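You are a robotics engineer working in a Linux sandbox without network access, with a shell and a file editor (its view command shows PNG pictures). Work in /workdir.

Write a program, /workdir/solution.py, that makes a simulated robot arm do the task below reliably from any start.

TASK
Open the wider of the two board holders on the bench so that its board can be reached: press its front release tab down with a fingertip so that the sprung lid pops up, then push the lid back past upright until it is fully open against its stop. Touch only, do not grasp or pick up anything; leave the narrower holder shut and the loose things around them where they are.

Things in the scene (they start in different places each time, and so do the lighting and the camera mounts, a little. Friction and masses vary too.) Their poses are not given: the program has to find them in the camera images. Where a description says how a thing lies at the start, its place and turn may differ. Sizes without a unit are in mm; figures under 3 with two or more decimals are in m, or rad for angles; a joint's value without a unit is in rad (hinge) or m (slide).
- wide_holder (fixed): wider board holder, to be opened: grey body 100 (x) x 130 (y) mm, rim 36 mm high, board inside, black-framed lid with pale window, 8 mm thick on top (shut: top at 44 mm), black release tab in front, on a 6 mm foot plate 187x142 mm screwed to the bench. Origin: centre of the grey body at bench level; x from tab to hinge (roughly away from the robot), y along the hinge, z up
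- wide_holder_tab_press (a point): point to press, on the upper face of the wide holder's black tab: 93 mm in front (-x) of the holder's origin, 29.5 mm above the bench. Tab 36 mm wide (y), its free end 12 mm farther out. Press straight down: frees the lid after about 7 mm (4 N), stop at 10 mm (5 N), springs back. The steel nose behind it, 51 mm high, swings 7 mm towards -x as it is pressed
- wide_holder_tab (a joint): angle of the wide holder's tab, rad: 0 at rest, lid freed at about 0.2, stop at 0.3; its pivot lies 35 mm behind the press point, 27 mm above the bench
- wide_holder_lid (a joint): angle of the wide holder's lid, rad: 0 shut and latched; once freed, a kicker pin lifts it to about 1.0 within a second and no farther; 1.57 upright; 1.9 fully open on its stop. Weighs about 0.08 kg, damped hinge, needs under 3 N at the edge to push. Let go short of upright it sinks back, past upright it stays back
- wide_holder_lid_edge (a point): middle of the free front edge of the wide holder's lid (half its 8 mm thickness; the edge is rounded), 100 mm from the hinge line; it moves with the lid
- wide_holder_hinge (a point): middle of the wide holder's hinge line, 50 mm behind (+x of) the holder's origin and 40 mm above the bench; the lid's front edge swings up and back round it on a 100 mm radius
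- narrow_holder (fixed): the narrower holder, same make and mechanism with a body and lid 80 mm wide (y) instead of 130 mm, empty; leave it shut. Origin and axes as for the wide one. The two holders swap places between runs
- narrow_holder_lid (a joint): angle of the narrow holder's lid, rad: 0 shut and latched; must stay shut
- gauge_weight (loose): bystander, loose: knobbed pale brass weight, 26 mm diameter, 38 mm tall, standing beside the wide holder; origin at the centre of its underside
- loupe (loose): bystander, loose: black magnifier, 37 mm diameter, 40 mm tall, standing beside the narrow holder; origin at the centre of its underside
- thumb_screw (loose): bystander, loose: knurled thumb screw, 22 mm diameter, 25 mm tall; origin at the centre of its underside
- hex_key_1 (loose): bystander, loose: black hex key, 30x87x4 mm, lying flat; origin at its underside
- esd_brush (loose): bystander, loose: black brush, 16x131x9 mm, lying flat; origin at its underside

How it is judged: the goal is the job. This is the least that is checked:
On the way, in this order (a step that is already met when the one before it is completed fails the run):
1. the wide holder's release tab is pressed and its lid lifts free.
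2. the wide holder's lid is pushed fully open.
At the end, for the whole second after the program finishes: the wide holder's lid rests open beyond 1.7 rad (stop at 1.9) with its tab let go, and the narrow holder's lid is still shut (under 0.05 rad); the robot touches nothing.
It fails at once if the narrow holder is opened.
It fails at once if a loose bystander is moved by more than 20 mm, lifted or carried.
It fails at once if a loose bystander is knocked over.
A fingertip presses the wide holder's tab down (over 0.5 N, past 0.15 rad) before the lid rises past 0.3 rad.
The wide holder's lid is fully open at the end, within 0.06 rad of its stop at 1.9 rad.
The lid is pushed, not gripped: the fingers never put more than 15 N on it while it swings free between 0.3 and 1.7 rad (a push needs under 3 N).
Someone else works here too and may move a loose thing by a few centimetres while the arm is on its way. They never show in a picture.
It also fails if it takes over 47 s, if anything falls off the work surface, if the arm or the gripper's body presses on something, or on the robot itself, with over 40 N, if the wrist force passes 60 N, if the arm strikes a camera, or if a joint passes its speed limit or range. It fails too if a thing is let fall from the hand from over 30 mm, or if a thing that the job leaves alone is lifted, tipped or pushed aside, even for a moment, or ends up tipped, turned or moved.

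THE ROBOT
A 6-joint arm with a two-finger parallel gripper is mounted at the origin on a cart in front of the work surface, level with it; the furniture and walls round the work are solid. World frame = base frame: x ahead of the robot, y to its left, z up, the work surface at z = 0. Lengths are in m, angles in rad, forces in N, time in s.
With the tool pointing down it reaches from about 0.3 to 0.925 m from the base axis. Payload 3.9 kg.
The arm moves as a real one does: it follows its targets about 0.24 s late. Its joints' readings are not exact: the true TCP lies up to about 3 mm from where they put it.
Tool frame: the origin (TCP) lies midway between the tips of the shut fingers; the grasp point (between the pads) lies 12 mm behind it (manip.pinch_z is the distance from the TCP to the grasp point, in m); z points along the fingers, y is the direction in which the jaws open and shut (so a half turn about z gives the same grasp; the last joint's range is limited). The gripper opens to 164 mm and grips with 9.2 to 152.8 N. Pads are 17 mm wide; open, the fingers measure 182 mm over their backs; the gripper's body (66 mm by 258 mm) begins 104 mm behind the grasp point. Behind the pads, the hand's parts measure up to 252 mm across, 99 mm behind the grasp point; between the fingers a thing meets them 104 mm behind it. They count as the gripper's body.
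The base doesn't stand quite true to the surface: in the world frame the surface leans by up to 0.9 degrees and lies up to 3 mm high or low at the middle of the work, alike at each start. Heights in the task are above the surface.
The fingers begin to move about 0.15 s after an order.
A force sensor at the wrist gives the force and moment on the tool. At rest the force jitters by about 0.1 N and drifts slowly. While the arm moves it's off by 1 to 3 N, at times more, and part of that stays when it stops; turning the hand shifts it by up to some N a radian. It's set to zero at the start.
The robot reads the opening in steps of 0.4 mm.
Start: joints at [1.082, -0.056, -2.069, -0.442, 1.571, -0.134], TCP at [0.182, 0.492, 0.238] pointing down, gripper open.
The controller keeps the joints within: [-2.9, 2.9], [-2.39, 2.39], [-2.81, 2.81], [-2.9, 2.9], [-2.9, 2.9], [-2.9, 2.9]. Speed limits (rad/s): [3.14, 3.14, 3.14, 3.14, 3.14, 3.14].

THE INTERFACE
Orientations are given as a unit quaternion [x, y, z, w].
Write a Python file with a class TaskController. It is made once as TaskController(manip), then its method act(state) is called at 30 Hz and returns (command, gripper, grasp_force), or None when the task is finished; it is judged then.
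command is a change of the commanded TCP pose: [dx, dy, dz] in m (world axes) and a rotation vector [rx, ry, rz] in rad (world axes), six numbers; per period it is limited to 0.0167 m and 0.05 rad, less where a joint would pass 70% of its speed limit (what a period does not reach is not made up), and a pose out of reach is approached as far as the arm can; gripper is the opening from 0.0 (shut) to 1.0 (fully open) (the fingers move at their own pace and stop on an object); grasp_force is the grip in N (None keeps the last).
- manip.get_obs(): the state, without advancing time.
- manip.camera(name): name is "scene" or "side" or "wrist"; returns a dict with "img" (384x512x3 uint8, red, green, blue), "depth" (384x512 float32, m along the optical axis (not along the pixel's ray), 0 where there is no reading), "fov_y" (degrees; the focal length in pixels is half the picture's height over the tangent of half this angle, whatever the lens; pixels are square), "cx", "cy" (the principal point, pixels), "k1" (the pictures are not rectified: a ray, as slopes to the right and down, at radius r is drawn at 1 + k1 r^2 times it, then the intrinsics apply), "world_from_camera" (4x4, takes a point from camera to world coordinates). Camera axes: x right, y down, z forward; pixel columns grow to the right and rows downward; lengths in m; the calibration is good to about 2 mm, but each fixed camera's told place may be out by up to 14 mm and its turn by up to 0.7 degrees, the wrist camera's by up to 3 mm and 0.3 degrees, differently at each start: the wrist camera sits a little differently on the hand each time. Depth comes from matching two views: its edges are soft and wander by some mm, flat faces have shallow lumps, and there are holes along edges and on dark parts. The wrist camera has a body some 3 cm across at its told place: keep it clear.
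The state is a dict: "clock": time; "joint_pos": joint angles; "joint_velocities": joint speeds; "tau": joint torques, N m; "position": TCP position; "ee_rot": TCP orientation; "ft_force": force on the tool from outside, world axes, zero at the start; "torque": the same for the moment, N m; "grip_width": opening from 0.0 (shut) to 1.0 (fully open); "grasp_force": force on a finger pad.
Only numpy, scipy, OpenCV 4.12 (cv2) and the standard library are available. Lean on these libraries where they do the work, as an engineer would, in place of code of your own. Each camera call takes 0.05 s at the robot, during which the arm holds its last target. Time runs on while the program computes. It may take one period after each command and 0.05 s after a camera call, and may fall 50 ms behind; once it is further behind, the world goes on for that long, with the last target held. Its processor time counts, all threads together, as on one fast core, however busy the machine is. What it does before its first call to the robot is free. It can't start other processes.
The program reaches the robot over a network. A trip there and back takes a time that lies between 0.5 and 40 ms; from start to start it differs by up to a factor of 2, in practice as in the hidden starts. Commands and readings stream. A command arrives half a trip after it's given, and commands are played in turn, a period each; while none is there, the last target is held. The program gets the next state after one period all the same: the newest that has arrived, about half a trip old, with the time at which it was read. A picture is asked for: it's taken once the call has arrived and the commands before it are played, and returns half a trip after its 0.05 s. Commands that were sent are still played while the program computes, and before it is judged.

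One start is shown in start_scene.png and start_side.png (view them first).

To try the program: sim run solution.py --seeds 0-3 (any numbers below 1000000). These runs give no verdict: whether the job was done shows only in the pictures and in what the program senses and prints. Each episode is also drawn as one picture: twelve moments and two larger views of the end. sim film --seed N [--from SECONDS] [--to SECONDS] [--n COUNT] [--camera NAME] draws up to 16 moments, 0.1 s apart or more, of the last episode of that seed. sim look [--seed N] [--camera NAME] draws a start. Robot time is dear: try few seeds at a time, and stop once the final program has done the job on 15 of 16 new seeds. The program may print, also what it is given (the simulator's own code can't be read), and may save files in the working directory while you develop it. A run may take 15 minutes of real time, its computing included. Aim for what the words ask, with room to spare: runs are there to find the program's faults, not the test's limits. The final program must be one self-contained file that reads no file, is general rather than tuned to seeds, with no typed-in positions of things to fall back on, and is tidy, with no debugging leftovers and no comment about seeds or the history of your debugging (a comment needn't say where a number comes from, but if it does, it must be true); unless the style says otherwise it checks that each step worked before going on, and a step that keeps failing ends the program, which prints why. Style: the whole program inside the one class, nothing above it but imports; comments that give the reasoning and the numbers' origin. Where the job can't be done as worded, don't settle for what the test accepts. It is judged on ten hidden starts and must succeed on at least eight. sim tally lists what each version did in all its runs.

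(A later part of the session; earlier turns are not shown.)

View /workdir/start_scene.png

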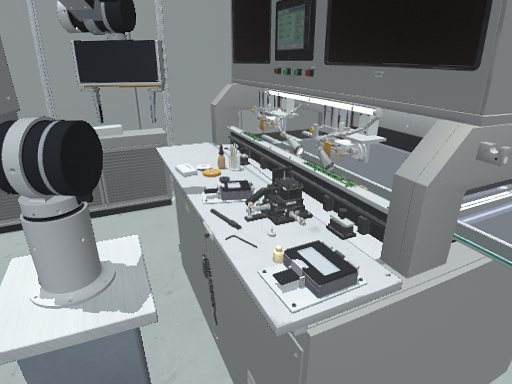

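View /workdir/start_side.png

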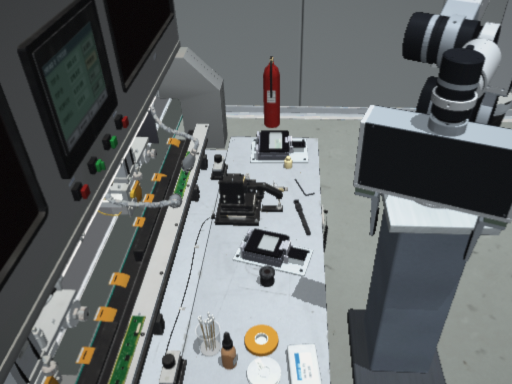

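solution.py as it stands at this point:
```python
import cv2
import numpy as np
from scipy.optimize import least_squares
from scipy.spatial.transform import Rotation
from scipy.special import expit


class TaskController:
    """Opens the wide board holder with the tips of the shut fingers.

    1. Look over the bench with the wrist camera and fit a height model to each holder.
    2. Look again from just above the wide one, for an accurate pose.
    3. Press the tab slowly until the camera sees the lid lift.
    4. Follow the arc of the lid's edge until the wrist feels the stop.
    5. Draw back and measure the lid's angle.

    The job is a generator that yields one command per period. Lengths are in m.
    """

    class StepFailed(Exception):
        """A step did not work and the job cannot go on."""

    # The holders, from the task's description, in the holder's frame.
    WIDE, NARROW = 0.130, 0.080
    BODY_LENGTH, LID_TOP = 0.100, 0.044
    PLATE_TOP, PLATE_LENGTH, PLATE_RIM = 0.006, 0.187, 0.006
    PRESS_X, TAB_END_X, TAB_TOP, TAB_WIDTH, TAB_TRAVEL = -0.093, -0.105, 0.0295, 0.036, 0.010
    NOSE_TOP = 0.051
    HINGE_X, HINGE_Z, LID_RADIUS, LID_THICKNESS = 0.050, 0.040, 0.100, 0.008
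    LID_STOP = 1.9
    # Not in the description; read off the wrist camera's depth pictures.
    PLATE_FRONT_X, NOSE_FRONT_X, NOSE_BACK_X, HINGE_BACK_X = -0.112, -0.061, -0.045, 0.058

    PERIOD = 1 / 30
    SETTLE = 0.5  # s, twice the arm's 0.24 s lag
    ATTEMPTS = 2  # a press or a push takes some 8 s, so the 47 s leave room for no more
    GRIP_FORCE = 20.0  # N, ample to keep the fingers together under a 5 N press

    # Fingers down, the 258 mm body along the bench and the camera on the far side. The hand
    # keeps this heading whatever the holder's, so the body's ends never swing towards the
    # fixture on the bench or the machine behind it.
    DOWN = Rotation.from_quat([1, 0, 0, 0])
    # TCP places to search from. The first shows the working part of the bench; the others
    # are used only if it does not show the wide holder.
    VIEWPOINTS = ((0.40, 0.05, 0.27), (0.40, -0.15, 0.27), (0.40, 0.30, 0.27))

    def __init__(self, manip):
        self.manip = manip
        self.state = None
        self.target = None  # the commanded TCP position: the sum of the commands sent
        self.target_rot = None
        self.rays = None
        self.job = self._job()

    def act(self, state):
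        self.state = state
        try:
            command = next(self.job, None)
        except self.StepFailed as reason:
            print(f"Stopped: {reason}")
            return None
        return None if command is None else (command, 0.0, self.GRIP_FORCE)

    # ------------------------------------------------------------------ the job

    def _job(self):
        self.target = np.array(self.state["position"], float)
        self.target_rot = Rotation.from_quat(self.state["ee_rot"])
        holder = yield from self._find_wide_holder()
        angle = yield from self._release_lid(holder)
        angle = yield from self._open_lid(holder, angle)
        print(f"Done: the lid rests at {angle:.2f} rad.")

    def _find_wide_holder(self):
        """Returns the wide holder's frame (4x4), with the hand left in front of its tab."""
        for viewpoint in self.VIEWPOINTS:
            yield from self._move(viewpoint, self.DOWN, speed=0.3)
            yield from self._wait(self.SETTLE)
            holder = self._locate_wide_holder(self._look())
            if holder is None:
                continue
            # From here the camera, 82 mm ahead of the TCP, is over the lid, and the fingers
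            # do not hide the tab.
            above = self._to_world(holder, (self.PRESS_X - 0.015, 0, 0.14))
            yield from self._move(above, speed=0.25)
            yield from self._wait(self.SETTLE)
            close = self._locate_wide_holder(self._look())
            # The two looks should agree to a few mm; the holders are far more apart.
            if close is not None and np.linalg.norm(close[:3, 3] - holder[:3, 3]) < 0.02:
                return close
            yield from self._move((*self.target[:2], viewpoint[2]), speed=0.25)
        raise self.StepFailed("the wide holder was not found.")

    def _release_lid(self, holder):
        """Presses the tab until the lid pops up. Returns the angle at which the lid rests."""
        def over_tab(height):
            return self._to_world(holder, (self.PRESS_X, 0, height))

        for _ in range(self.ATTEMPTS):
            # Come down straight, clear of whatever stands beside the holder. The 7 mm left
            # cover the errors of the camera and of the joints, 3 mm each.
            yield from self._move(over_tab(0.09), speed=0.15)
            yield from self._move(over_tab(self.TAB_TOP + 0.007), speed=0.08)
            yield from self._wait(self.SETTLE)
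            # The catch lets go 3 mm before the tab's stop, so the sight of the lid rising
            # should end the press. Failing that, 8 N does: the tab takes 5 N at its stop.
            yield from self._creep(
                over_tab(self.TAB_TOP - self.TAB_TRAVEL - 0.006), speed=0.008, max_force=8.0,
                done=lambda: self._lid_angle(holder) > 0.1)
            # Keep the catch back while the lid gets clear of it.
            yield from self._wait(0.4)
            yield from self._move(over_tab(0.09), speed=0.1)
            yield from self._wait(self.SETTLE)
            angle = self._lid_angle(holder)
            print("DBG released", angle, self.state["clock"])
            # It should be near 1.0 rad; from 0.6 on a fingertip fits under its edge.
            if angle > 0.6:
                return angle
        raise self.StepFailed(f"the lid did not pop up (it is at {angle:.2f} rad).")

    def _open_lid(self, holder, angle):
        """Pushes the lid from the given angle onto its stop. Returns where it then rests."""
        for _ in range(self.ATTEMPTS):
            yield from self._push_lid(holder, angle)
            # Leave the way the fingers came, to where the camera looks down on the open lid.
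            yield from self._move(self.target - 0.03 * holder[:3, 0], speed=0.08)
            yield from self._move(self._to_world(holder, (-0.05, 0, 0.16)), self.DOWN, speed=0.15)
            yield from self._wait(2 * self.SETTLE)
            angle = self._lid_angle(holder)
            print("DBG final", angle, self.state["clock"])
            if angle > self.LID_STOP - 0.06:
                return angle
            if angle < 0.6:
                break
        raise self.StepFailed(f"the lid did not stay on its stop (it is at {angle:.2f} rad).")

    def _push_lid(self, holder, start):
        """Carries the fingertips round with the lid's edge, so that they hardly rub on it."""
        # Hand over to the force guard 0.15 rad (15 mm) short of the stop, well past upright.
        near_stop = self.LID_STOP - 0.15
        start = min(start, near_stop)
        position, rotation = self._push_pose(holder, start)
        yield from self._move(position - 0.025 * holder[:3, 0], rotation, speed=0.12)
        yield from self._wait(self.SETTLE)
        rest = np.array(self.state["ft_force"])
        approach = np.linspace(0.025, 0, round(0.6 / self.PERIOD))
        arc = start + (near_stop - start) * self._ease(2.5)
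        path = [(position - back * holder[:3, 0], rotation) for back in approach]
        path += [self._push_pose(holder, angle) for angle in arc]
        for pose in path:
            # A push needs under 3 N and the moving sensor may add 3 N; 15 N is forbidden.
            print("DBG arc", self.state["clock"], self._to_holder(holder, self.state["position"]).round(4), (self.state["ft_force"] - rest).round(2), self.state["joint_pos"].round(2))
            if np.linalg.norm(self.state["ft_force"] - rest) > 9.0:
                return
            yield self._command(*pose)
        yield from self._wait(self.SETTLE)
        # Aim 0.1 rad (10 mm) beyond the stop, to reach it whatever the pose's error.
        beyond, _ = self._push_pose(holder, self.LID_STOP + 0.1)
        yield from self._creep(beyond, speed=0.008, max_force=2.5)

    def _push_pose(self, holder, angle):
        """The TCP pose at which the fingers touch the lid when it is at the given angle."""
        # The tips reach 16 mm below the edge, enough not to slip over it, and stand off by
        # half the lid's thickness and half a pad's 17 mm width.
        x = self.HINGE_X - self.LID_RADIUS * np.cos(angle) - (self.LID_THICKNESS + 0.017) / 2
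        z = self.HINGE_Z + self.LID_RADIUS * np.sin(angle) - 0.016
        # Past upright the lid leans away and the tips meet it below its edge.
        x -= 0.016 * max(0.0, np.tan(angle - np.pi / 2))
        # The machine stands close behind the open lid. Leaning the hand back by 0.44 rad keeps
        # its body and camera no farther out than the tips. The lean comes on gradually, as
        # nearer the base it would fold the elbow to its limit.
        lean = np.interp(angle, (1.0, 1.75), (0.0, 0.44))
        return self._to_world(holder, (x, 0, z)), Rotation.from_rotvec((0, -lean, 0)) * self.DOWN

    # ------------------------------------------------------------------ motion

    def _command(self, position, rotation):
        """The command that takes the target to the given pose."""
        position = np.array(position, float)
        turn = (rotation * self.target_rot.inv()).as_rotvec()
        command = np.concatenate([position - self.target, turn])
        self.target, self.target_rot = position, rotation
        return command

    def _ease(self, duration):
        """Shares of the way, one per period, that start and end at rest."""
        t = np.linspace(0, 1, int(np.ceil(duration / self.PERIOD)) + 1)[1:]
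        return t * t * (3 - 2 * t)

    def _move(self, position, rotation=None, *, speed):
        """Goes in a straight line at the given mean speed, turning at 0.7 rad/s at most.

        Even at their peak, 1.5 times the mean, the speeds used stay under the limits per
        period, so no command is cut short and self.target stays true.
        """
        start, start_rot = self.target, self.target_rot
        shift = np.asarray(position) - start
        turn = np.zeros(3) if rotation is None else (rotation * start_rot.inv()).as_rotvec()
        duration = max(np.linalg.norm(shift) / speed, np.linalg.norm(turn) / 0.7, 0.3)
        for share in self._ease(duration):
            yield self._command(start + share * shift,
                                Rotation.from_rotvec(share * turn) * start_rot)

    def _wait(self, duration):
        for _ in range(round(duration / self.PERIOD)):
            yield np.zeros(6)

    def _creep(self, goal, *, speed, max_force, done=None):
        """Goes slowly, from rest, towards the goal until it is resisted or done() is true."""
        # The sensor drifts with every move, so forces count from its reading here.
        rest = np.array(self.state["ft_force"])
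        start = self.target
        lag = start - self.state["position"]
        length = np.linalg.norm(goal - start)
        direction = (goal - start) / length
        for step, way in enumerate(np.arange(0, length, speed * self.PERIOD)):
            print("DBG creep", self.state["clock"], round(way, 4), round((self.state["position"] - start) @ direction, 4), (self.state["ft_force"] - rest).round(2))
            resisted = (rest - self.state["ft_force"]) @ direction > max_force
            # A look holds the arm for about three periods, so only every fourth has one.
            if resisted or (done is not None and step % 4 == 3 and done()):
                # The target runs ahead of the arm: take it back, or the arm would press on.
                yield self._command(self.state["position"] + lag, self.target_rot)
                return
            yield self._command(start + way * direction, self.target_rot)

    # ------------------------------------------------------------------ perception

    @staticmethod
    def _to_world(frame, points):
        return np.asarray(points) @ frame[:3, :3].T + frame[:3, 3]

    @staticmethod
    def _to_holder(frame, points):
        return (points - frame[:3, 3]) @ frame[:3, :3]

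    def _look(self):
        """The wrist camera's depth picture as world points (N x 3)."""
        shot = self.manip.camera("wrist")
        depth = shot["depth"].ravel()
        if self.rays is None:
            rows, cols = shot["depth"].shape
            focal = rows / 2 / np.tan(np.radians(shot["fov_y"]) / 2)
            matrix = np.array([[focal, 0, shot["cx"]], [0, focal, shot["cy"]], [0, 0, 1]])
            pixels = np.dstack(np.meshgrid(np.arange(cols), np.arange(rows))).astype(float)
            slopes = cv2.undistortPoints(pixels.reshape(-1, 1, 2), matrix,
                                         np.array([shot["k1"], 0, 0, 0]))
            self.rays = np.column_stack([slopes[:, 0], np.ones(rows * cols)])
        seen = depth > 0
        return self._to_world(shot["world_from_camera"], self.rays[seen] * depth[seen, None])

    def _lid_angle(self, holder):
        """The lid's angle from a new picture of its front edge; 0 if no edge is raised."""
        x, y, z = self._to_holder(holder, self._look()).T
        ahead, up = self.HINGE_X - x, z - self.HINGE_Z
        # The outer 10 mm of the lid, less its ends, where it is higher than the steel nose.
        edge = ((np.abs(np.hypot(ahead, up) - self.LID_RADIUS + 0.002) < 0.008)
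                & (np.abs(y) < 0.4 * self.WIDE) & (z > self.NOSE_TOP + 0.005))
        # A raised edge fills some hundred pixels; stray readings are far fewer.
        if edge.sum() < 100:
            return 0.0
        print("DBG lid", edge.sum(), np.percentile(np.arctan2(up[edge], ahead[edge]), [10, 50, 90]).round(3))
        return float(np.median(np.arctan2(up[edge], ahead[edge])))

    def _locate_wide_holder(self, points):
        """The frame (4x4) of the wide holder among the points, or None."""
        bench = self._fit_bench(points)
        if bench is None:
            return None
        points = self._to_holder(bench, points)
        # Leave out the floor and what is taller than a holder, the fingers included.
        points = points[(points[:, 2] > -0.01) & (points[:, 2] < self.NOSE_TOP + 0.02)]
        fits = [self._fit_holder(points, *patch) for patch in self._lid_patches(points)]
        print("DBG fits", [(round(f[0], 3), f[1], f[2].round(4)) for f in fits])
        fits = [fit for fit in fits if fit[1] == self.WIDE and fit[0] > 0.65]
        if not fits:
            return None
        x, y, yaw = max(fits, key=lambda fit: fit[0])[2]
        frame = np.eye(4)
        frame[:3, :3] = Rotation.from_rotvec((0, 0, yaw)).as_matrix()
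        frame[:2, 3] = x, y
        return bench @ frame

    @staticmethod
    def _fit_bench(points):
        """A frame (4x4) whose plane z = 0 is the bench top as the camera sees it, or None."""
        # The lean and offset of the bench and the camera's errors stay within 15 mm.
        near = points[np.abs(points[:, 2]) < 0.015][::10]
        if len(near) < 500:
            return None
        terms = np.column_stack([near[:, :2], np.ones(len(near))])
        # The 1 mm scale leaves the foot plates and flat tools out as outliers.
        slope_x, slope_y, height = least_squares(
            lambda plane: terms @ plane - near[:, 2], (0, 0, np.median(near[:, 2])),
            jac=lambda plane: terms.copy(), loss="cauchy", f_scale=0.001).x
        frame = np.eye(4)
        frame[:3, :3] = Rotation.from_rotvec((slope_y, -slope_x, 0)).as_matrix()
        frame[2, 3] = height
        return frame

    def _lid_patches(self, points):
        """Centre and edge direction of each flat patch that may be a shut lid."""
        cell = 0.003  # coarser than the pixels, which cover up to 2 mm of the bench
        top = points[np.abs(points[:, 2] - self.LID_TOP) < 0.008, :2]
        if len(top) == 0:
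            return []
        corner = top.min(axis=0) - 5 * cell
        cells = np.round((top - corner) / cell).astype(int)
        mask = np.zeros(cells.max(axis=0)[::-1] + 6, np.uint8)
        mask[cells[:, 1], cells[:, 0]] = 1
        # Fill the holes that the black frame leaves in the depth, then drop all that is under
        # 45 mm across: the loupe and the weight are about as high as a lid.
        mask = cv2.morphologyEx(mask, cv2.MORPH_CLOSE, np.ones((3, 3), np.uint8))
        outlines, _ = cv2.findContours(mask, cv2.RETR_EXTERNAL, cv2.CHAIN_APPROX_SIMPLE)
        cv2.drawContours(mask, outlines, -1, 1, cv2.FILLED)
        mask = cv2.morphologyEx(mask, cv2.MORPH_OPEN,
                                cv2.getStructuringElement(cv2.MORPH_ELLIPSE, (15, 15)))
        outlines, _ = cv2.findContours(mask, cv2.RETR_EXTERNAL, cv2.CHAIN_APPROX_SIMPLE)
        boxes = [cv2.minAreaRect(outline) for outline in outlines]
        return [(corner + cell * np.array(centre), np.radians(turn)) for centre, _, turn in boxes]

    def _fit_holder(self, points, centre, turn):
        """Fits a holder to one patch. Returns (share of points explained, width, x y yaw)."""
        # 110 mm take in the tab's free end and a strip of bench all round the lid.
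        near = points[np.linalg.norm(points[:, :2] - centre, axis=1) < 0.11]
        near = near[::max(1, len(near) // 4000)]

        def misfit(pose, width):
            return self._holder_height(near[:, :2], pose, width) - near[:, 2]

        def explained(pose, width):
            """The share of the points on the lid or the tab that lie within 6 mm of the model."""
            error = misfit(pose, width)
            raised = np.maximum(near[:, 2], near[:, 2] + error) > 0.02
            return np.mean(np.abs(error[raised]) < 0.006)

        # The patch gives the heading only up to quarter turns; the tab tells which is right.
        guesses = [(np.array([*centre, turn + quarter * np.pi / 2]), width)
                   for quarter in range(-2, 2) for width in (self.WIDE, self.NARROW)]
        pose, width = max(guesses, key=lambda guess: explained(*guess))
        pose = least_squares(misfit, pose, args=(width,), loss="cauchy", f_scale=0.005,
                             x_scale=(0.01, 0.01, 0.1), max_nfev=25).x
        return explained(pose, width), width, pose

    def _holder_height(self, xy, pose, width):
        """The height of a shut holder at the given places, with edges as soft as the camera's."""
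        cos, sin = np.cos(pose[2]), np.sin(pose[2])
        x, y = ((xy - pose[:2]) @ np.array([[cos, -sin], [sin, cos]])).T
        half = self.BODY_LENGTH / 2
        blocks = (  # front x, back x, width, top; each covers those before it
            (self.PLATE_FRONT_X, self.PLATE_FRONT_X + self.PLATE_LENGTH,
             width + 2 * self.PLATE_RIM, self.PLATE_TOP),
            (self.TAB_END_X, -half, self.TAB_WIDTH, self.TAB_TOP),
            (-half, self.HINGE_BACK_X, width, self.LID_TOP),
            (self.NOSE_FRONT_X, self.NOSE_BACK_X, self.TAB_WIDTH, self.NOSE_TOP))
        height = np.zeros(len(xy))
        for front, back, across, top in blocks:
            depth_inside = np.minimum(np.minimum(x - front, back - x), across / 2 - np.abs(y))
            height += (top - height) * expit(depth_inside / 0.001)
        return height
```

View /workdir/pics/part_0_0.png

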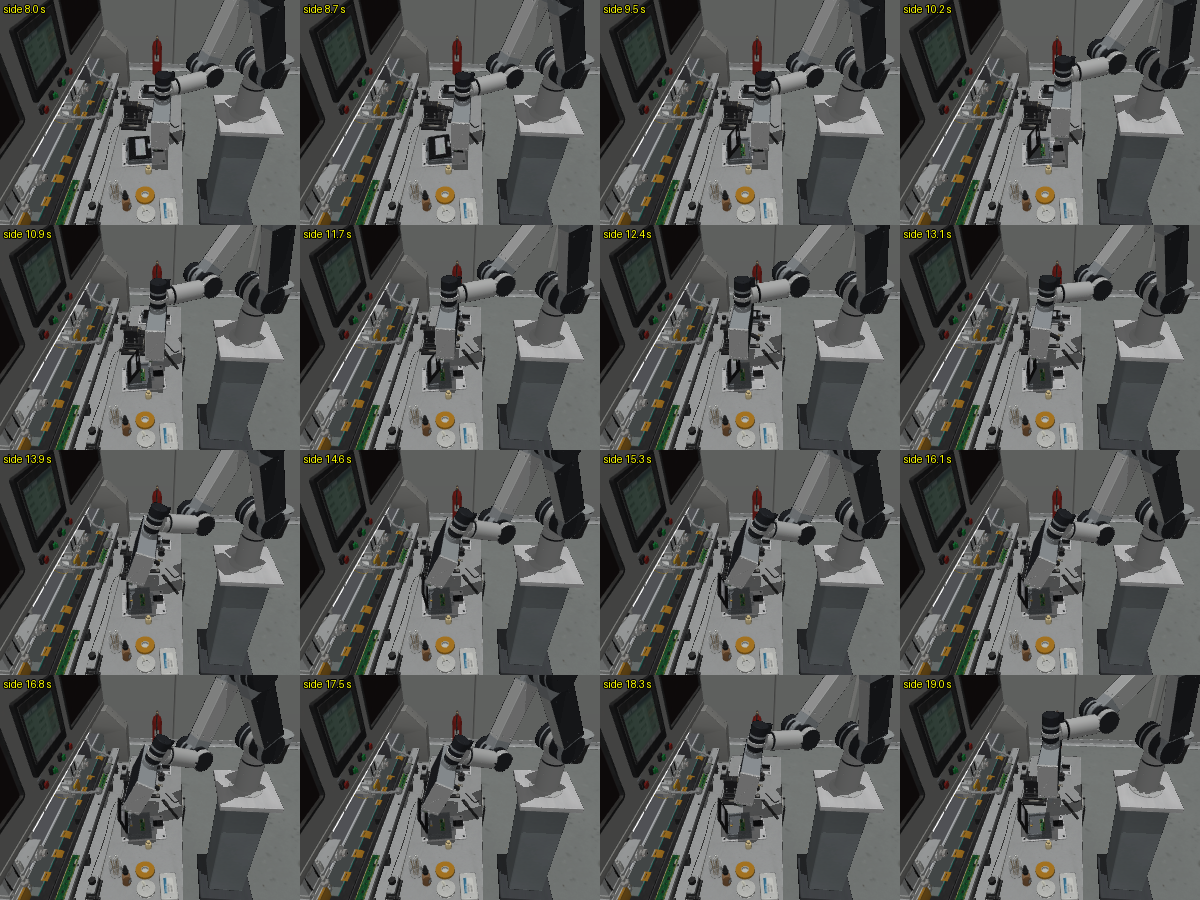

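```bash
cd /workdir; python3 - <<'E'
s=''.join(l for l in open('solution.py') if 'DBG' not in l)
def r(a,b):
    global s
    assert s.count(a)==1,a
    s=s.replace(a,b)
r("""0.15 rad (15 mm) short of the stop, well past upright.
        near_stop = self.LID_STOP - 0.15""","""0.1 rad (10 mm) short of the stop, well past upright.
        near_stop = self.LID_STOP - 0.1""")
r("""whatever the pose's error.
""","""whatever the pose's error. The stop
        # was measured at some 7 N/mm, and at 3.5 mm/s the arm's lag adds under 1 mm.
""")
r("speed=0.008, max_force=2.5","speed=0.0035, max_force=2.0")
r("turning at 0.7 rad/s at most","turning at a mean 0.5 rad/s at most")
r("np.linalg.norm(turn) / 0.7","np.linalg.norm(turn) / 0.5")
r("self.DOWN, speed=0.15)","self.DOWN, speed=0.08)")
r("a press or a push takes some 8 s, so the 47 s leave room for no more","the job takes some 24 s, and a second press and push would use up the 47 s")
open('solution.py','w').write(s)
E
cat > dev/wrap.py <<'E'

Base = TaskController
class TaskController(Base):
    def __init__(s, m):
        super().__init__(m); s.ph='start'; s.log={}; s.H=None
    def act(s, st):
        L=s.log.setdefault(s.ph,[st['clock'],0,0,0,0])
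        L[1]=max(L[1],np.linalg.norm(st['ft_force'])); L[2]=max(L[2],np.abs(st['joint_velocities']).max()); L[3]=max(L[3],abs(st['joint_pos'][2])); L[4]=max(L[4],st['position'][0])
        o=super().act(st)
        if o is None:
            for k,v in s.log.items(): print(k,'t,F,qd,q3,xmax',np.round(v,2))
            print('target err',np.round(s.target-st['position'],4))
        return o
    def _fit_holder(s,*a):
        f=super()._fit_holder(*a); print('fit',round(f[0],2),f[1],f[2].round(4)); return f
    def _lid_angle(s,h):
        a=super()._lid_angle(h)
        if a: print('lid',round(a,3),round(s.state['clock'],1))
        return a
    def _release_lid(s,h):
        s.H=h; s.ph='press'; return (yield from super()._release_lid(h))
    def _push_lid(s,h,a):
        s.ph='push'; yield from super()._push_lid(h,a)
    def _creep(s,*a,**k):
        p=s.ph; s.ph=p+'_creep'; f0=s.state['ft_force'].copy(); yield from super()._creep(*a,**k)
        print(s.ph,'ends',s._to_holder(s.H,s.state['position']).round(4),(s.state['ft_force']-f0).round(1)); s.ph=p+'_after'
E
cat solution.py dev/wrap.py > dev/t.py; sim run dev/t.py --seeds 1-5
```

```text
seed 1: ran (22.96 s, 0.07 s of it while the program computed)
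  peaks (forces smoothed over 0.04 s; joint_speed as a share of its limit): {'wrist_N': 6.48, 'joint_speed': 0.42}
  printed:
    fit 0.73 0.08 [0.4615 0.2608 0.1596]
    fit 0.86 0.13 [ 0.526  -0.1624  0.4791]
    fit 0.92 0.13 [ 0.5239 -0.162   0.4736]
    lid 0.234 9.7
    press_creep ends [-0.0924  0.0002  0.0226] [-2.1  1.   6.3]
    lid 1.02 11.4
    push_creep ends [6.480e-02 1.000e-04 1.186e-01] [-1.9 -0.6  1.5]
    lid 1.873 21.6
    Done: the lid rests at 1.87 rad.
    start t,F,qd,q3,xmax [0.   4.57 0.77 2.36 0.43]
    press t,F,qd,q3,xmax [4.91 2.94 0.6  2.46 0.44]
    press_creep t,F,qd,q3,xmax [6.48 7.04 0.02 2.47 0.44]
    press_after t,F,qd,q3,xmax [9.88 6.97 0.54 2.47 0.44]
    push t,F,qd,q3,xmax [11.58  2.57  0.58  2.49  0.58]
    push_creep t,F,qd,q3,xmax [1.618e+01 3.420e+00 1.000e-02 2.490e+00 5.800e-01]
    push_after t,F,qd,q3,xmax [18.98  5.73  1.31  2.53  0.58]
    target err [-0.0002 -0.0004 -0.0006]
seed 2: ran (23.91 s)
  peaks (forces smoothed over 0.04 s; joint_speed as a share of its limit): {'wrist_N': 6.76, 'joint_speed': 0.35}
  printed:
    fit 0.8 0.13 [0.5541 0.3018 0.0805]
    fit 0.76 0.08 [ 0.4885 -0.155  -0.4841]
    fit 0.91 0.13 [0.5536 0.3031 0.0729]
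    lid 0.456 9.6
    press_creep ends [-0.0924  0.0004  0.0217] [-0.8 -0.8  5.8]
    lid 1.024 11.3
    push_creep ends [0.0683 0.0004 0.1171] [-3.6 -0.9  2.1]
    lid 1.901 22.5
    Done: the lid rests at 1.90 rad.
    start t,F,qd,q3,xmax [0.   3.39 0.77 2.28 0.45]
    press t,F,qd,q3,xmax [4.75 2.55 0.48 2.29 0.46]
    press_creep t,F,qd,q3,xmax [6.32 5.9  0.02 2.3  0.46]
    press_after t,F,qd,q3,xmax [9.74 6.07 0.45 2.3  0.46]
    push t,F,qd,q3,xmax [11.42  2.1   0.48  2.24  0.61]
    push_creep t,F,qd,q3,xmax [1.602e+01 4.660e+00 1.000e-02 2.180e+00 6.200e-01]
    push_after t,F,qd,q3,xmax [19.92  7.07  1.09  2.23  0.62]
    target err [-0.0002 -0.0004 -0.0005]
seed 3: ran (23.92 s, 0.06 s of it while the program computed)
  peaks (forces smoothed over 0.04 s; joint_speed as a share of its limit): {'wrist_N': 6.25, 'joint_speed': 0.37}
  printed:
    fit 0.7 0.08 [0.5047 0.3387 0.1684]
    fit 0.83 0.13 [ 0.5305 -0.1941 -0.1998]
    fit 0.91 0.13 [ 0.5289 -0.1945 -0.2195]
    lid 0.448 10.1
    press_creep ends [-0.0925  0.0005  0.0196] [-1.7  0.6  5.8]
    lid 1.023 11.9
    push_creep ends [0.0664 0.0004 0.1179] [-2.3  1.   2. ]
    lid 1.897 22.5
    Done: the lid rests at 1.90 rad.
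    start t,F,qd,q3,xmax [0.   3.43 0.77 2.4  0.43]
    press t,F,qd,q3,xmax [4.75 2.37 0.63 2.5  0.44]
    press_creep t,F,qd,q3,xmax [6.32 5.87 0.03 2.51 0.44]
    press_after t,F,qd,q3,xmax [10.26  6.07  0.57  2.51  0.44]
    push t,F,qd,q3,xmax [11.98  1.96  0.5   2.44  0.59]
    push_creep t,F,qd,q3,xmax [1.658e+01 3.140e+00 1.000e-02 2.390e+00 6.000e-01]
    push_after t,F,qd,q3,xmax [19.92  5.85  1.17  2.44  0.6 ]
    target err [-0.0002 -0.0004 -0.0006]
seed 4: ran (22.67 s, 0.06 s of it while the program computed)
  peaks (forces smoothed over 0.04 s; joint_speed as a share of its limit): {'wrist_N': 6.64, 'joint_speed': 0.36}
  printed:
    fit 0.8 0.13 [ 0.5471  0.3131 -0.2555]
    fit 0.77 0.08 [ 0.4772 -0.1204  0.0843]
    fit 0.92 0.13 [ 0.5491  0.3146 -0.2545]
    lid 0.264 9.5
    press_creep ends [-0.0926  0.0005  0.0238] [-1.9 -1.7  6.2]
    lid 1.019 11.2
    push_creep ends [0.0646 0.0005 0.1186] [-3.1  0.   1.5]
    lid 1.88 21.3
    Done: the lid rests at 1.88 rad.
    start t,F,qd,q3,xmax [0.   3.98 0.77 2.28 0.44]
    press t,F,qd,q3,xmax [4.98 2.4  0.46 2.22 0.46]
    press_creep t,F,qd,q3,xmax [6.55 6.72 0.02 2.23 0.46]
    press_after t,F,qd,q3,xmax [9.62 6.76 0.41 2.23 0.46]
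    push t,F,qd,q3,xmax [11.3   2.09  0.5   2.21  0.61]
    push_creep t,F,qd,q3,xmax [1.59e+01 3.54e+00 1.00e-02 2.21e+00 6.10e-01]
    push_after t,F,qd,q3,xmax [18.7   5.85  1.13  2.25  0.61]
    target err [-0.0002 -0.0003 -0.0006]
seed 5: ran (22.08 s)
  peaks (forces smoothed over 0.04 s; joint_speed as a share of its limit): {'wrist_N': 7.05, 'joint_speed': 0.41}
  printed:
    fit 0.71 0.08 [ 0.5809  0.3271 -0.544 ]
    fit 0.85 0.13 [ 0.5138 -0.176  -0.3316]
    fit 0.9 0.13 [ 0.5118 -0.1753 -0.3318]
    lid 0.29 9.3
    press_creep ends [-0.0927  0.0005  0.0227] [-3.1  1.   6.7]
    lid 1.02 11.0
    push_creep ends [0.0634 0.0004 0.119 ] [-2.7  1.   2.1]
    lid 1.879 20.7
    Done: the lid rests at 1.88 rad.
    start t,F,qd,q3,xmax [0.   3.64 0.82 2.45 0.41]
    press t,F,qd,q3,xmax [4.56 2.28 0.69 2.57 0.43]
    press_creep t,F,qd,q3,xmax [6.12 6.98 0.03 2.58 0.42]
    press_after t,F,qd,q3,xmax [9.43 7.23 0.63 2.58 0.43]
    push t,F,qd,q3,xmax [11.11  2.38  0.53  2.51  0.57]
    push_creep t,F,qd,q3,xmax [1.571e+01 3.190e+00 1.000e-02 2.460e+00 5.700e-01]
    push_after t,F,qd,q3,xmax [18.14  6.17  1.29  2.52  0.57]
    target err [-0.0002 -0.0004 -0.0005]
seed 1 drawn, picture: /workdir/pics/film_16_1.png
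seed 2 drawn, picture: /workdir/pics/film_16_2.png
seed 3 drawn, picture: /workdir/pics/film_16_3.png
seed 4 drawn, picture: /workdir/pics/film_16_4.png
seed 5 drawn, picture: /workdir/pics/film_16_5.png
5 run
```

```bash
cd /workdir; sim film --seed 3 --from 9.5 --to 21 --n 12 --camera scene
```

View /workdir/pics/film_16_1.png

```text
picture: /workdir/pics/part_1_3.png
```

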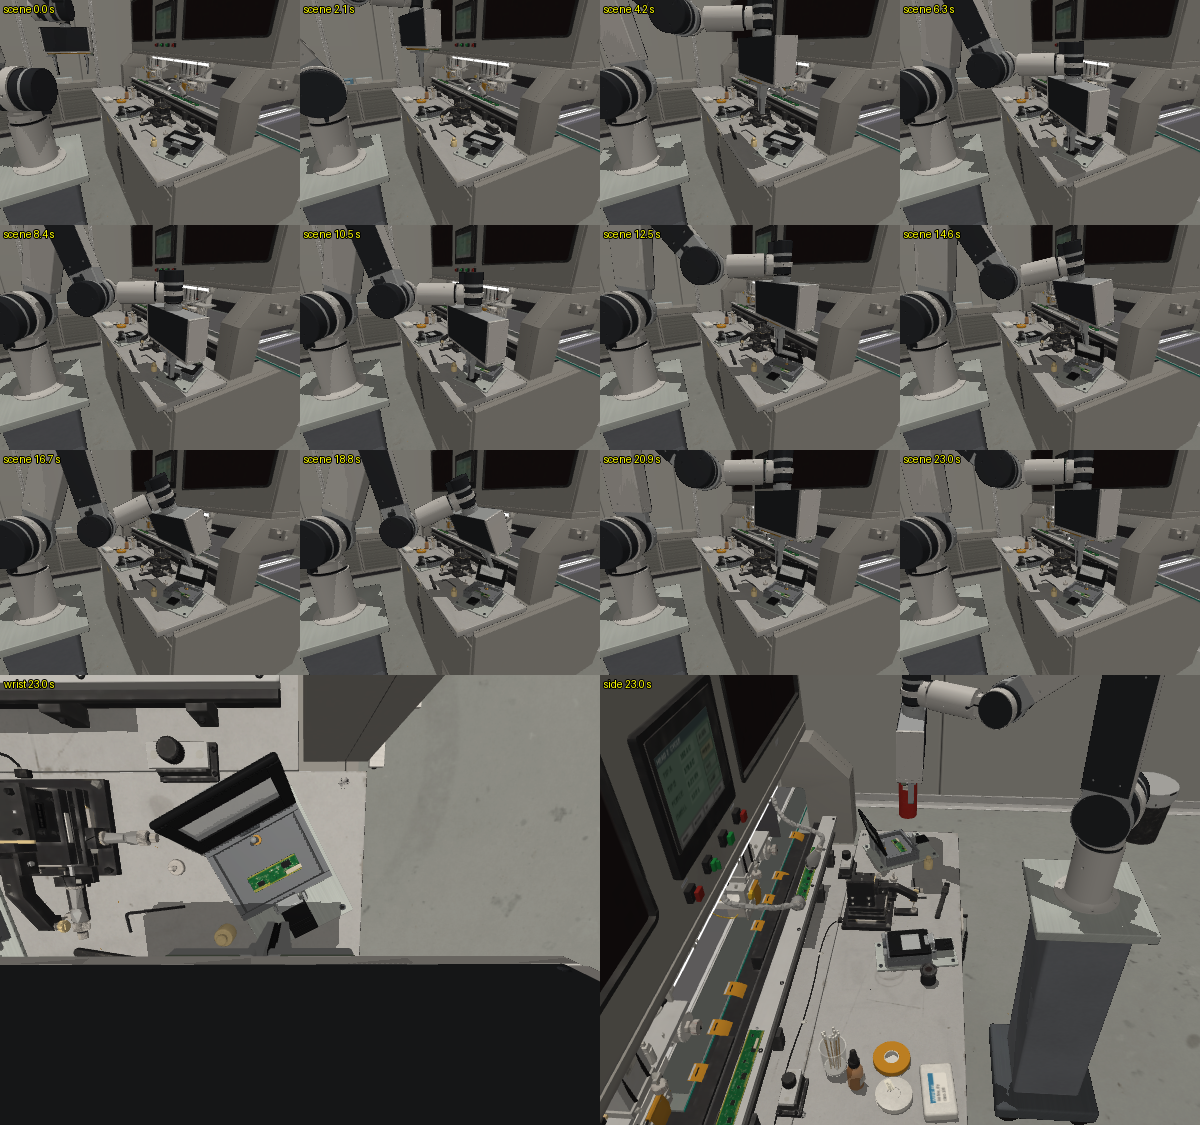

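View /workdir/pics/part_1_3.png

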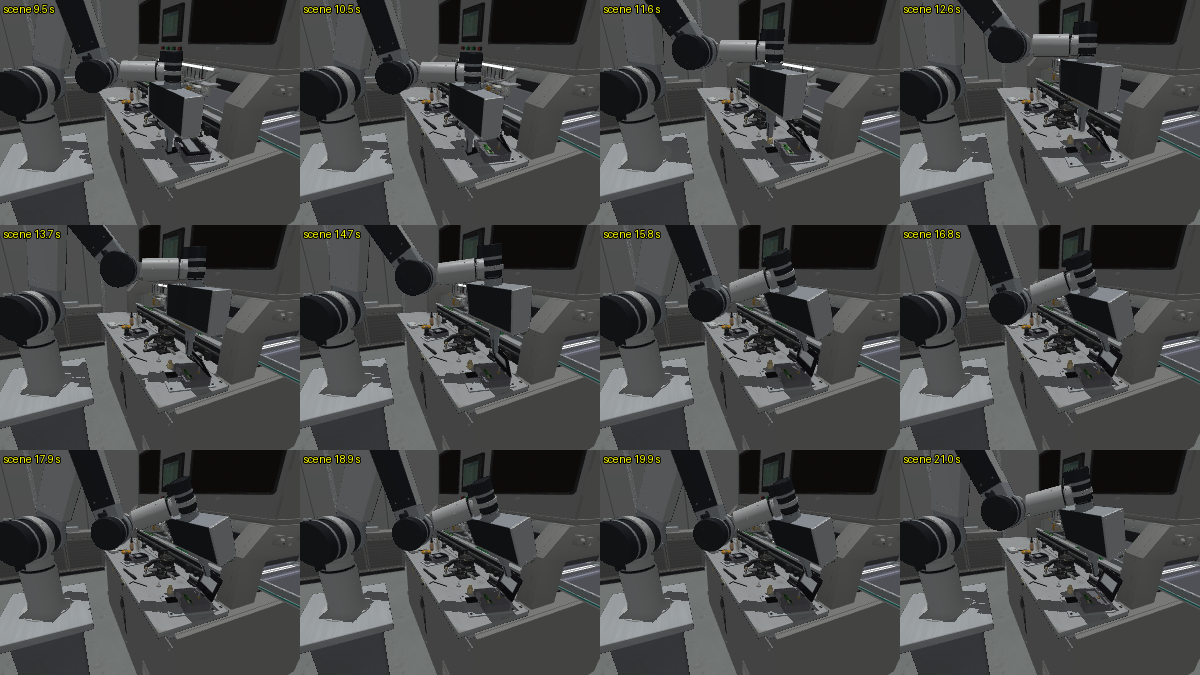

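```bash
cd /workdir; python3 - <<'E'
s=open('solution.py').read()
def r(a,b):
    global s
    assert s.count(a)==1,a
    s=s.replace(a,b)
r("fills some hundred pixels","fills about a thousand pixels")
r("which cover up to 2 mm of the bench","which cover about 2 mm of the bench")
r("the holders are far more apart","the holders stand some 0.45 m apart")
r("        fits = [fit for fit in fits if","        # The model explains 0.8 to 0.9 of a real wide holder; the rest is its soft edges.\n        fits = [fit for fit in fits if")
r("; the rest is its soft edges.",", as seen from these heights.")
r("and the camera's errors stay within 15 mm","and the camera's errors come to under 15 mm")
r("            # From here the camera, 82 mm ahead","            # From here the camera, mounted 82 mm ahead")
r("of the TCP, is over the lid, and the fingers\n            # do not hide","of the TCP, is over the lid, and the\n            # fingers do not hide")
open('solution.py','w').write(s)
E
sim run solution.py --seeds 100-107 | grep -v printed
```

```text
seed 100: ran (23.81 s, 0.06 s of it while the program computed)
  peaks (forces smoothed over 0.04 s; joint_speed as a share of its limit): {'wrist_N': 5.74, 'joint_speed': 0.33}
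    Done: the lid rests at 1.94 rad.
seed 101: ran (22.92 s)
  peaks (forces smoothed over 0.04 s; joint_speed as a share of its limit): {'wrist_N': 5.71, 'joint_speed': 0.42}
    Done: the lid rests at 1.88 rad.
seed 102: ran (21.16 s, 0.06 s of it while the program computed)
  peaks (forces smoothed over 0.04 s; joint_speed as a share of its limit): {'wrist_N': 7.38, 'joint_speed': 0.36}
    Done: the lid rests at 1.90 rad.
seed 103: ran (23.81 s, 0.07 s of it while the program computed)
  peaks (forces smoothed over 0.04 s; joint_speed as a share of its limit): {'wrist_N': 6.02, 'joint_speed': 0.38}
    Done: the lid rests at 1.88 rad.
seed 104: ran (24.01 s)
  peaks (forces smoothed over 0.04 s; joint_speed as a share of its limit): {'wrist_N': 6.65, 'joint_speed': 0.31}
    Done: the lid rests at 1.88 rad.
seed 105: ran (23.66 s, 0.06 s of it while the program computed)
  peaks (forces smoothed over 0.04 s; joint_speed as a share of its limit): {'wrist_N': 6.9, 'joint_speed': 0.35}
    Done: the lid rests at 1.88 rad.
seed 106: ran (23.13 s, 0.05 s of it while the program computed)
  peaks (forces smoothed over 0.04 s; joint_speed as a share of its limit): {'wrist_N': 6.02, 'joint_speed': 0.41}
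    Done: the lid rests at 1.88 rad.
seed 107: ran (22.09 s, 0.06 s of it while the program computed)
  peaks (forces smoothed over 0.04 s; joint_speed as a share of its limit): {'wrist_N': 7.01, 'joint_speed': 0.34}
    Done: the lid rests at 1.88 rad.
seed 100 drawn, picture: /workdir/pics/film_24_100.png
seed 101 drawn, picture: /workdir/pics/film_24_101.png
seed 102 drawn, picture: /workdir/pics/film_24_102.png
seed 103 drawn, picture: /workdir/pics/film_24_103.png
seed 104 drawn, picture: /workdir/pics/film_24_104.png
seed 105 drawn, picture: /workdir/pics/film_24_105.png
seed 106 drawn, picture: /workdir/pics/film_24_106.png
seed 107 drawn, picture: /workdir/pics/film_24_107.png
8 run
```

```bash
cd /workdir; sim run solution.py --seeds 108-115 | grep -v -e printed -e drawn; python3 -c "
import cv2,glob,numpy as np
for n,rg in (('a',range(100,108)),('b',range(108,116))):
  t=[]
  for s in rg:
    im=cv2.imread(glob.glob('pics/film_*_%d.png'%s)[0]); e=np.hstack([im[675:975,:600],im[775:1075,760:1060]]); t.append(cv2.convertScaleAbs(e,alpha=1.4))
  cv2.imwrite('dev/%s.png'%n,np.vstack([np.hstack(t[i:i+2]) for i in range(0,8,2)]))
"; sim tally
```

View /workdir/dev/a.png

View /workdir/dev/b.png

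```text
seed 108: ran (23.02 s, 0.08 s of it while the program computed)
  peaks (forces smoothed over 0.04 s; joint_speed as a share of its limit): {'wrist_N': 5.97, 'joint_speed': 0.34}
    Done: the lid rests at 1.95 rad.
seed 109: ran (22.67 s, 0.07 s of it while the program computed)
  peaks (forces smoothed over 0.04 s; joint_speed as a share of its limit): {'wrist_N': 6.27, 'joint_speed': 0.4}
    Done: the lid rests at 1.88 rad.
seed 110: ran (24.29 s, 0.06 s of it while the program computed)
  peaks (forces smoothed over 0.04 s; joint_speed as a share of its limit): {'wrist_N': 6.46, 'joint_speed': 0.4}
    Done: the lid rests at 1.88 rad.
seed 111: ran (24.27 s, 0.07 s of it while the program computed)
  peaks (forces smoothed over 0.04 s; joint_speed as a share of its limit): {'wrist_N': 6.77, 'joint_speed': 0.36}
    Done: the lid rests at 1.88 rad.
seed 112: ran (23.45 s, 0.05 s of it while the program computed)
  peaks (forces smoothed over 0.04 s; joint_speed as a share of its limit): {'wrist_N': 7.25, 'joint_speed': 0.34}
    Done: the lid rests at 1.90 rad.
seed 113: ran (21.72 s, 0.06 s of it while the program computed)
  peaks (forces smoothed over 0.04 s; joint_speed as a share of its limit): {'wrist_N': 7.43, 'joint_speed': 0.34}
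    Done: the lid rests at 1.87 rad.
seed 114: ran (22.59 s, 0.07 s of it while the program computed)
  peaks (forces smoothed over 0.04 s; joint_speed as a share of its limit): {'wrist_N': 5.9, 'joint_speed': 0.44}
    Done: the lid rests at 1.88 rad.
seed 115: ran (21.62 s, 0.05 s of it while the program computed)
  peaks (forces smoothed over 0.04 s; joint_speed as a share of its limit): {'wrist_N': 7.66, 'joint_speed': 0.43}
    Done: the lid rests at 1.88 rad.
8 run
version 1, dev/dump.py: 4 runs, on seeds 0-3; peak wrist force 0 N, highest fall 0 mm, largest shift of a thing to be left alone 0 mm
version 2, dev/dump2.py: 6 runs, on seeds 0-5; peak wrist force 1 N, highest fall 0 mm, largest shift of a thing to be left alone 0 mm
version 3, solution.py: 1 runs, on seeds 0; peak wrist force 14 N, highest fall 0 mm, largest shift of a thing to be left alone 0 mm
version 4, dev/t.py: 5 runs, on seeds 1-5; peak wrist force 7 N, highest fall 0 mm, largest shift of a thing to be left alone 0 mm
version 5, solution.py as it stands: 16 runs, on seeds 100-115; peak wrist force 8 N, highest fall 0 mm, largest shift of a thing to be left alone 0 mm
```

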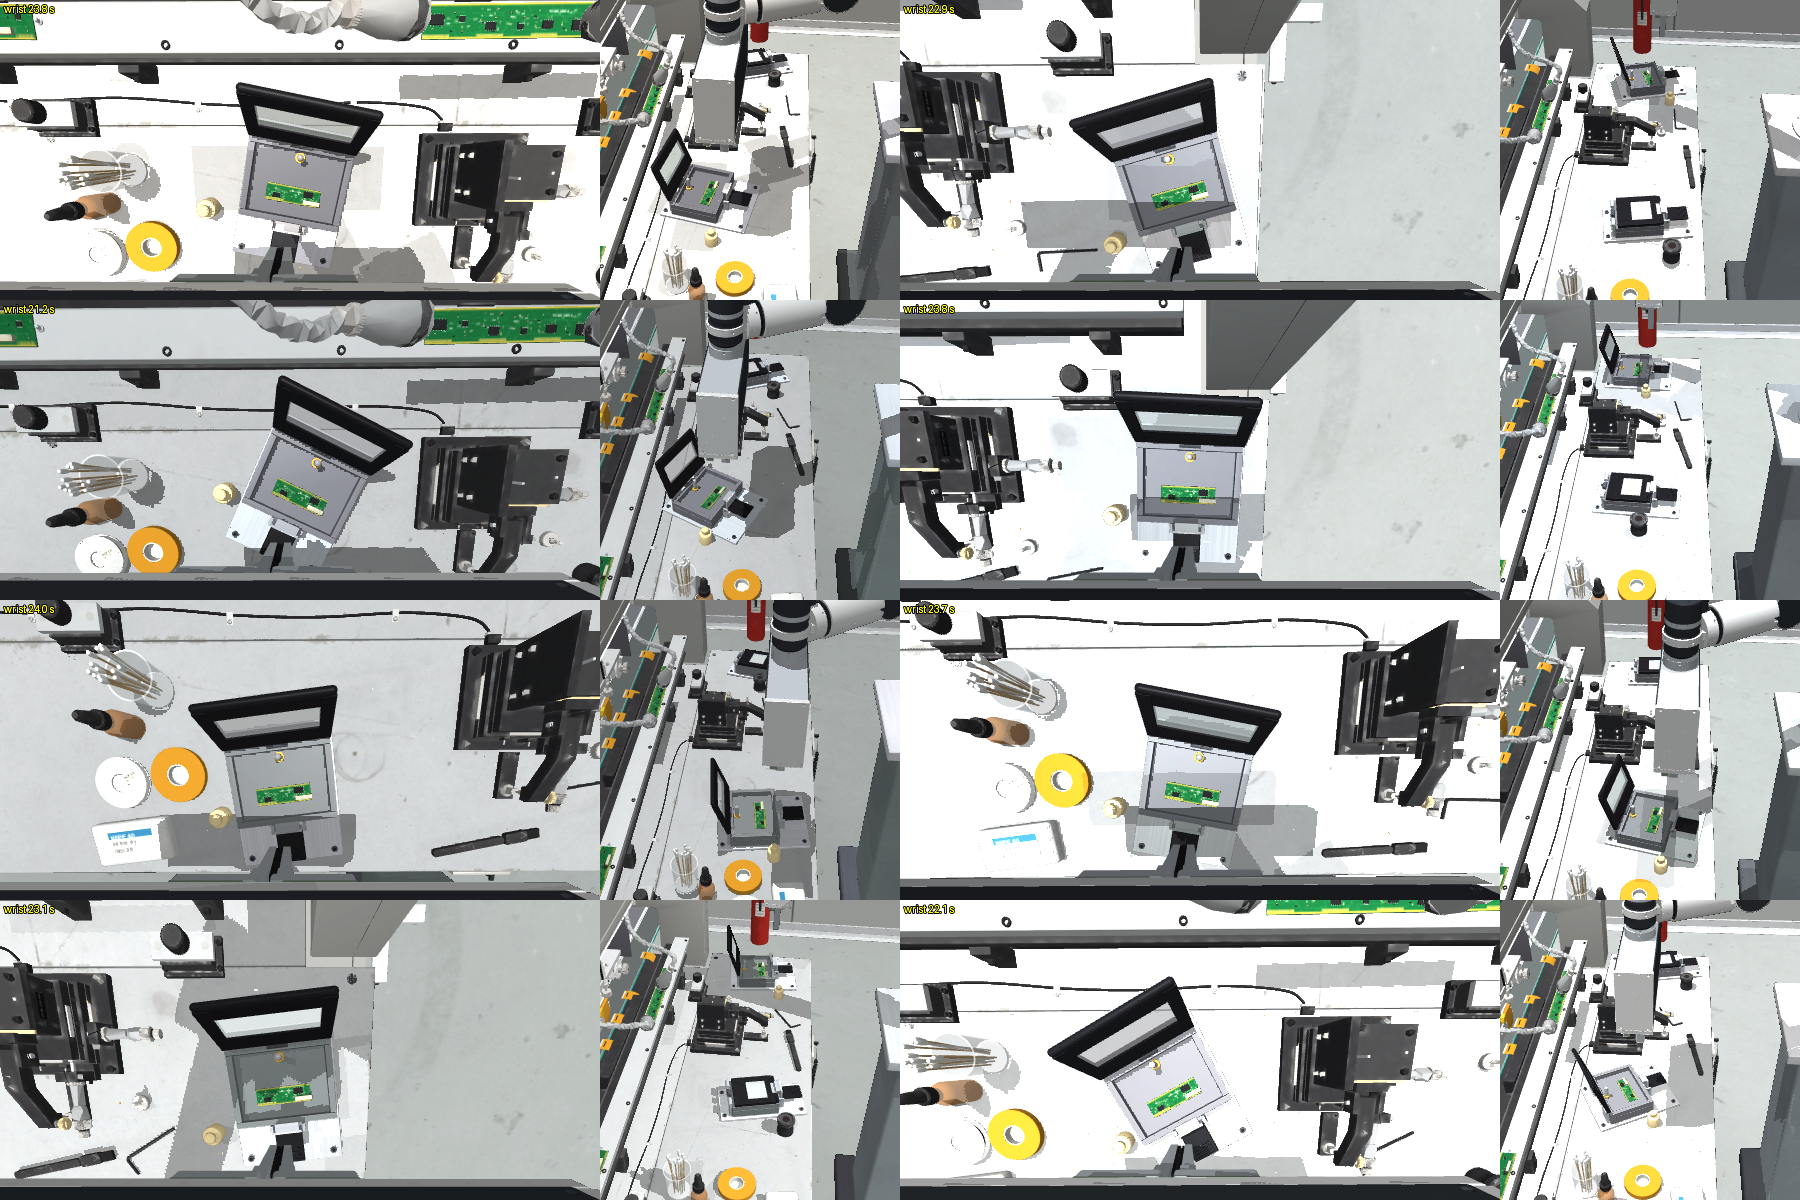

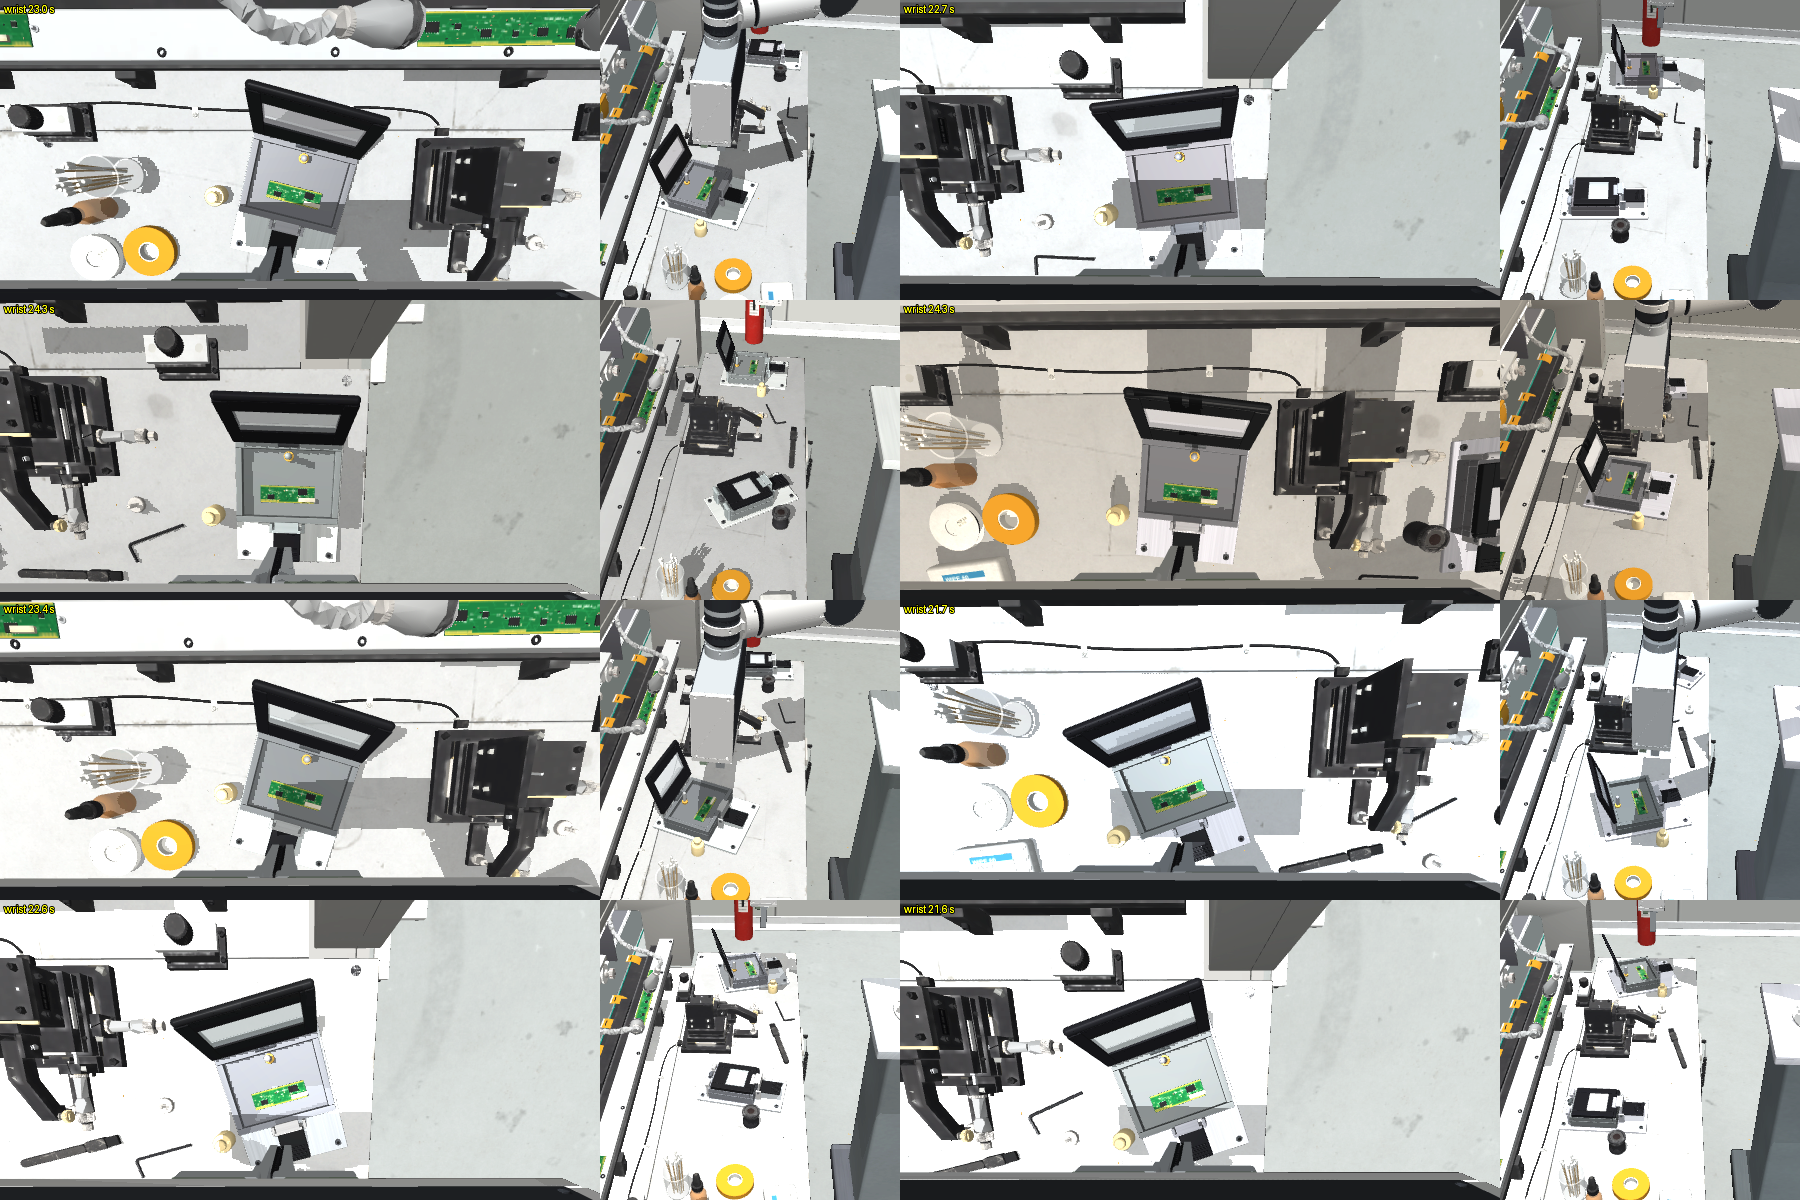

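```bash
cd /workdir; grep -n -i -e dbg -e seed -e "open(" -e "print(" solution.py; head -9 solution.py; awk 'length>100' solution.py; wc -l solution.py
```

```text
60:            print(f"Stopped: {reason}")
72:        print(f"Done: the lid rests at {angle:.2f} rad.")
import cv2
import numpy as np
from scipy.optimize import least_squares
from scipy.spatial.transform import Rotation
from scipy.special import expit


class TaskController:
    """Opens the wide board holder with the tips of the shut fingers.
355 solution.py
```

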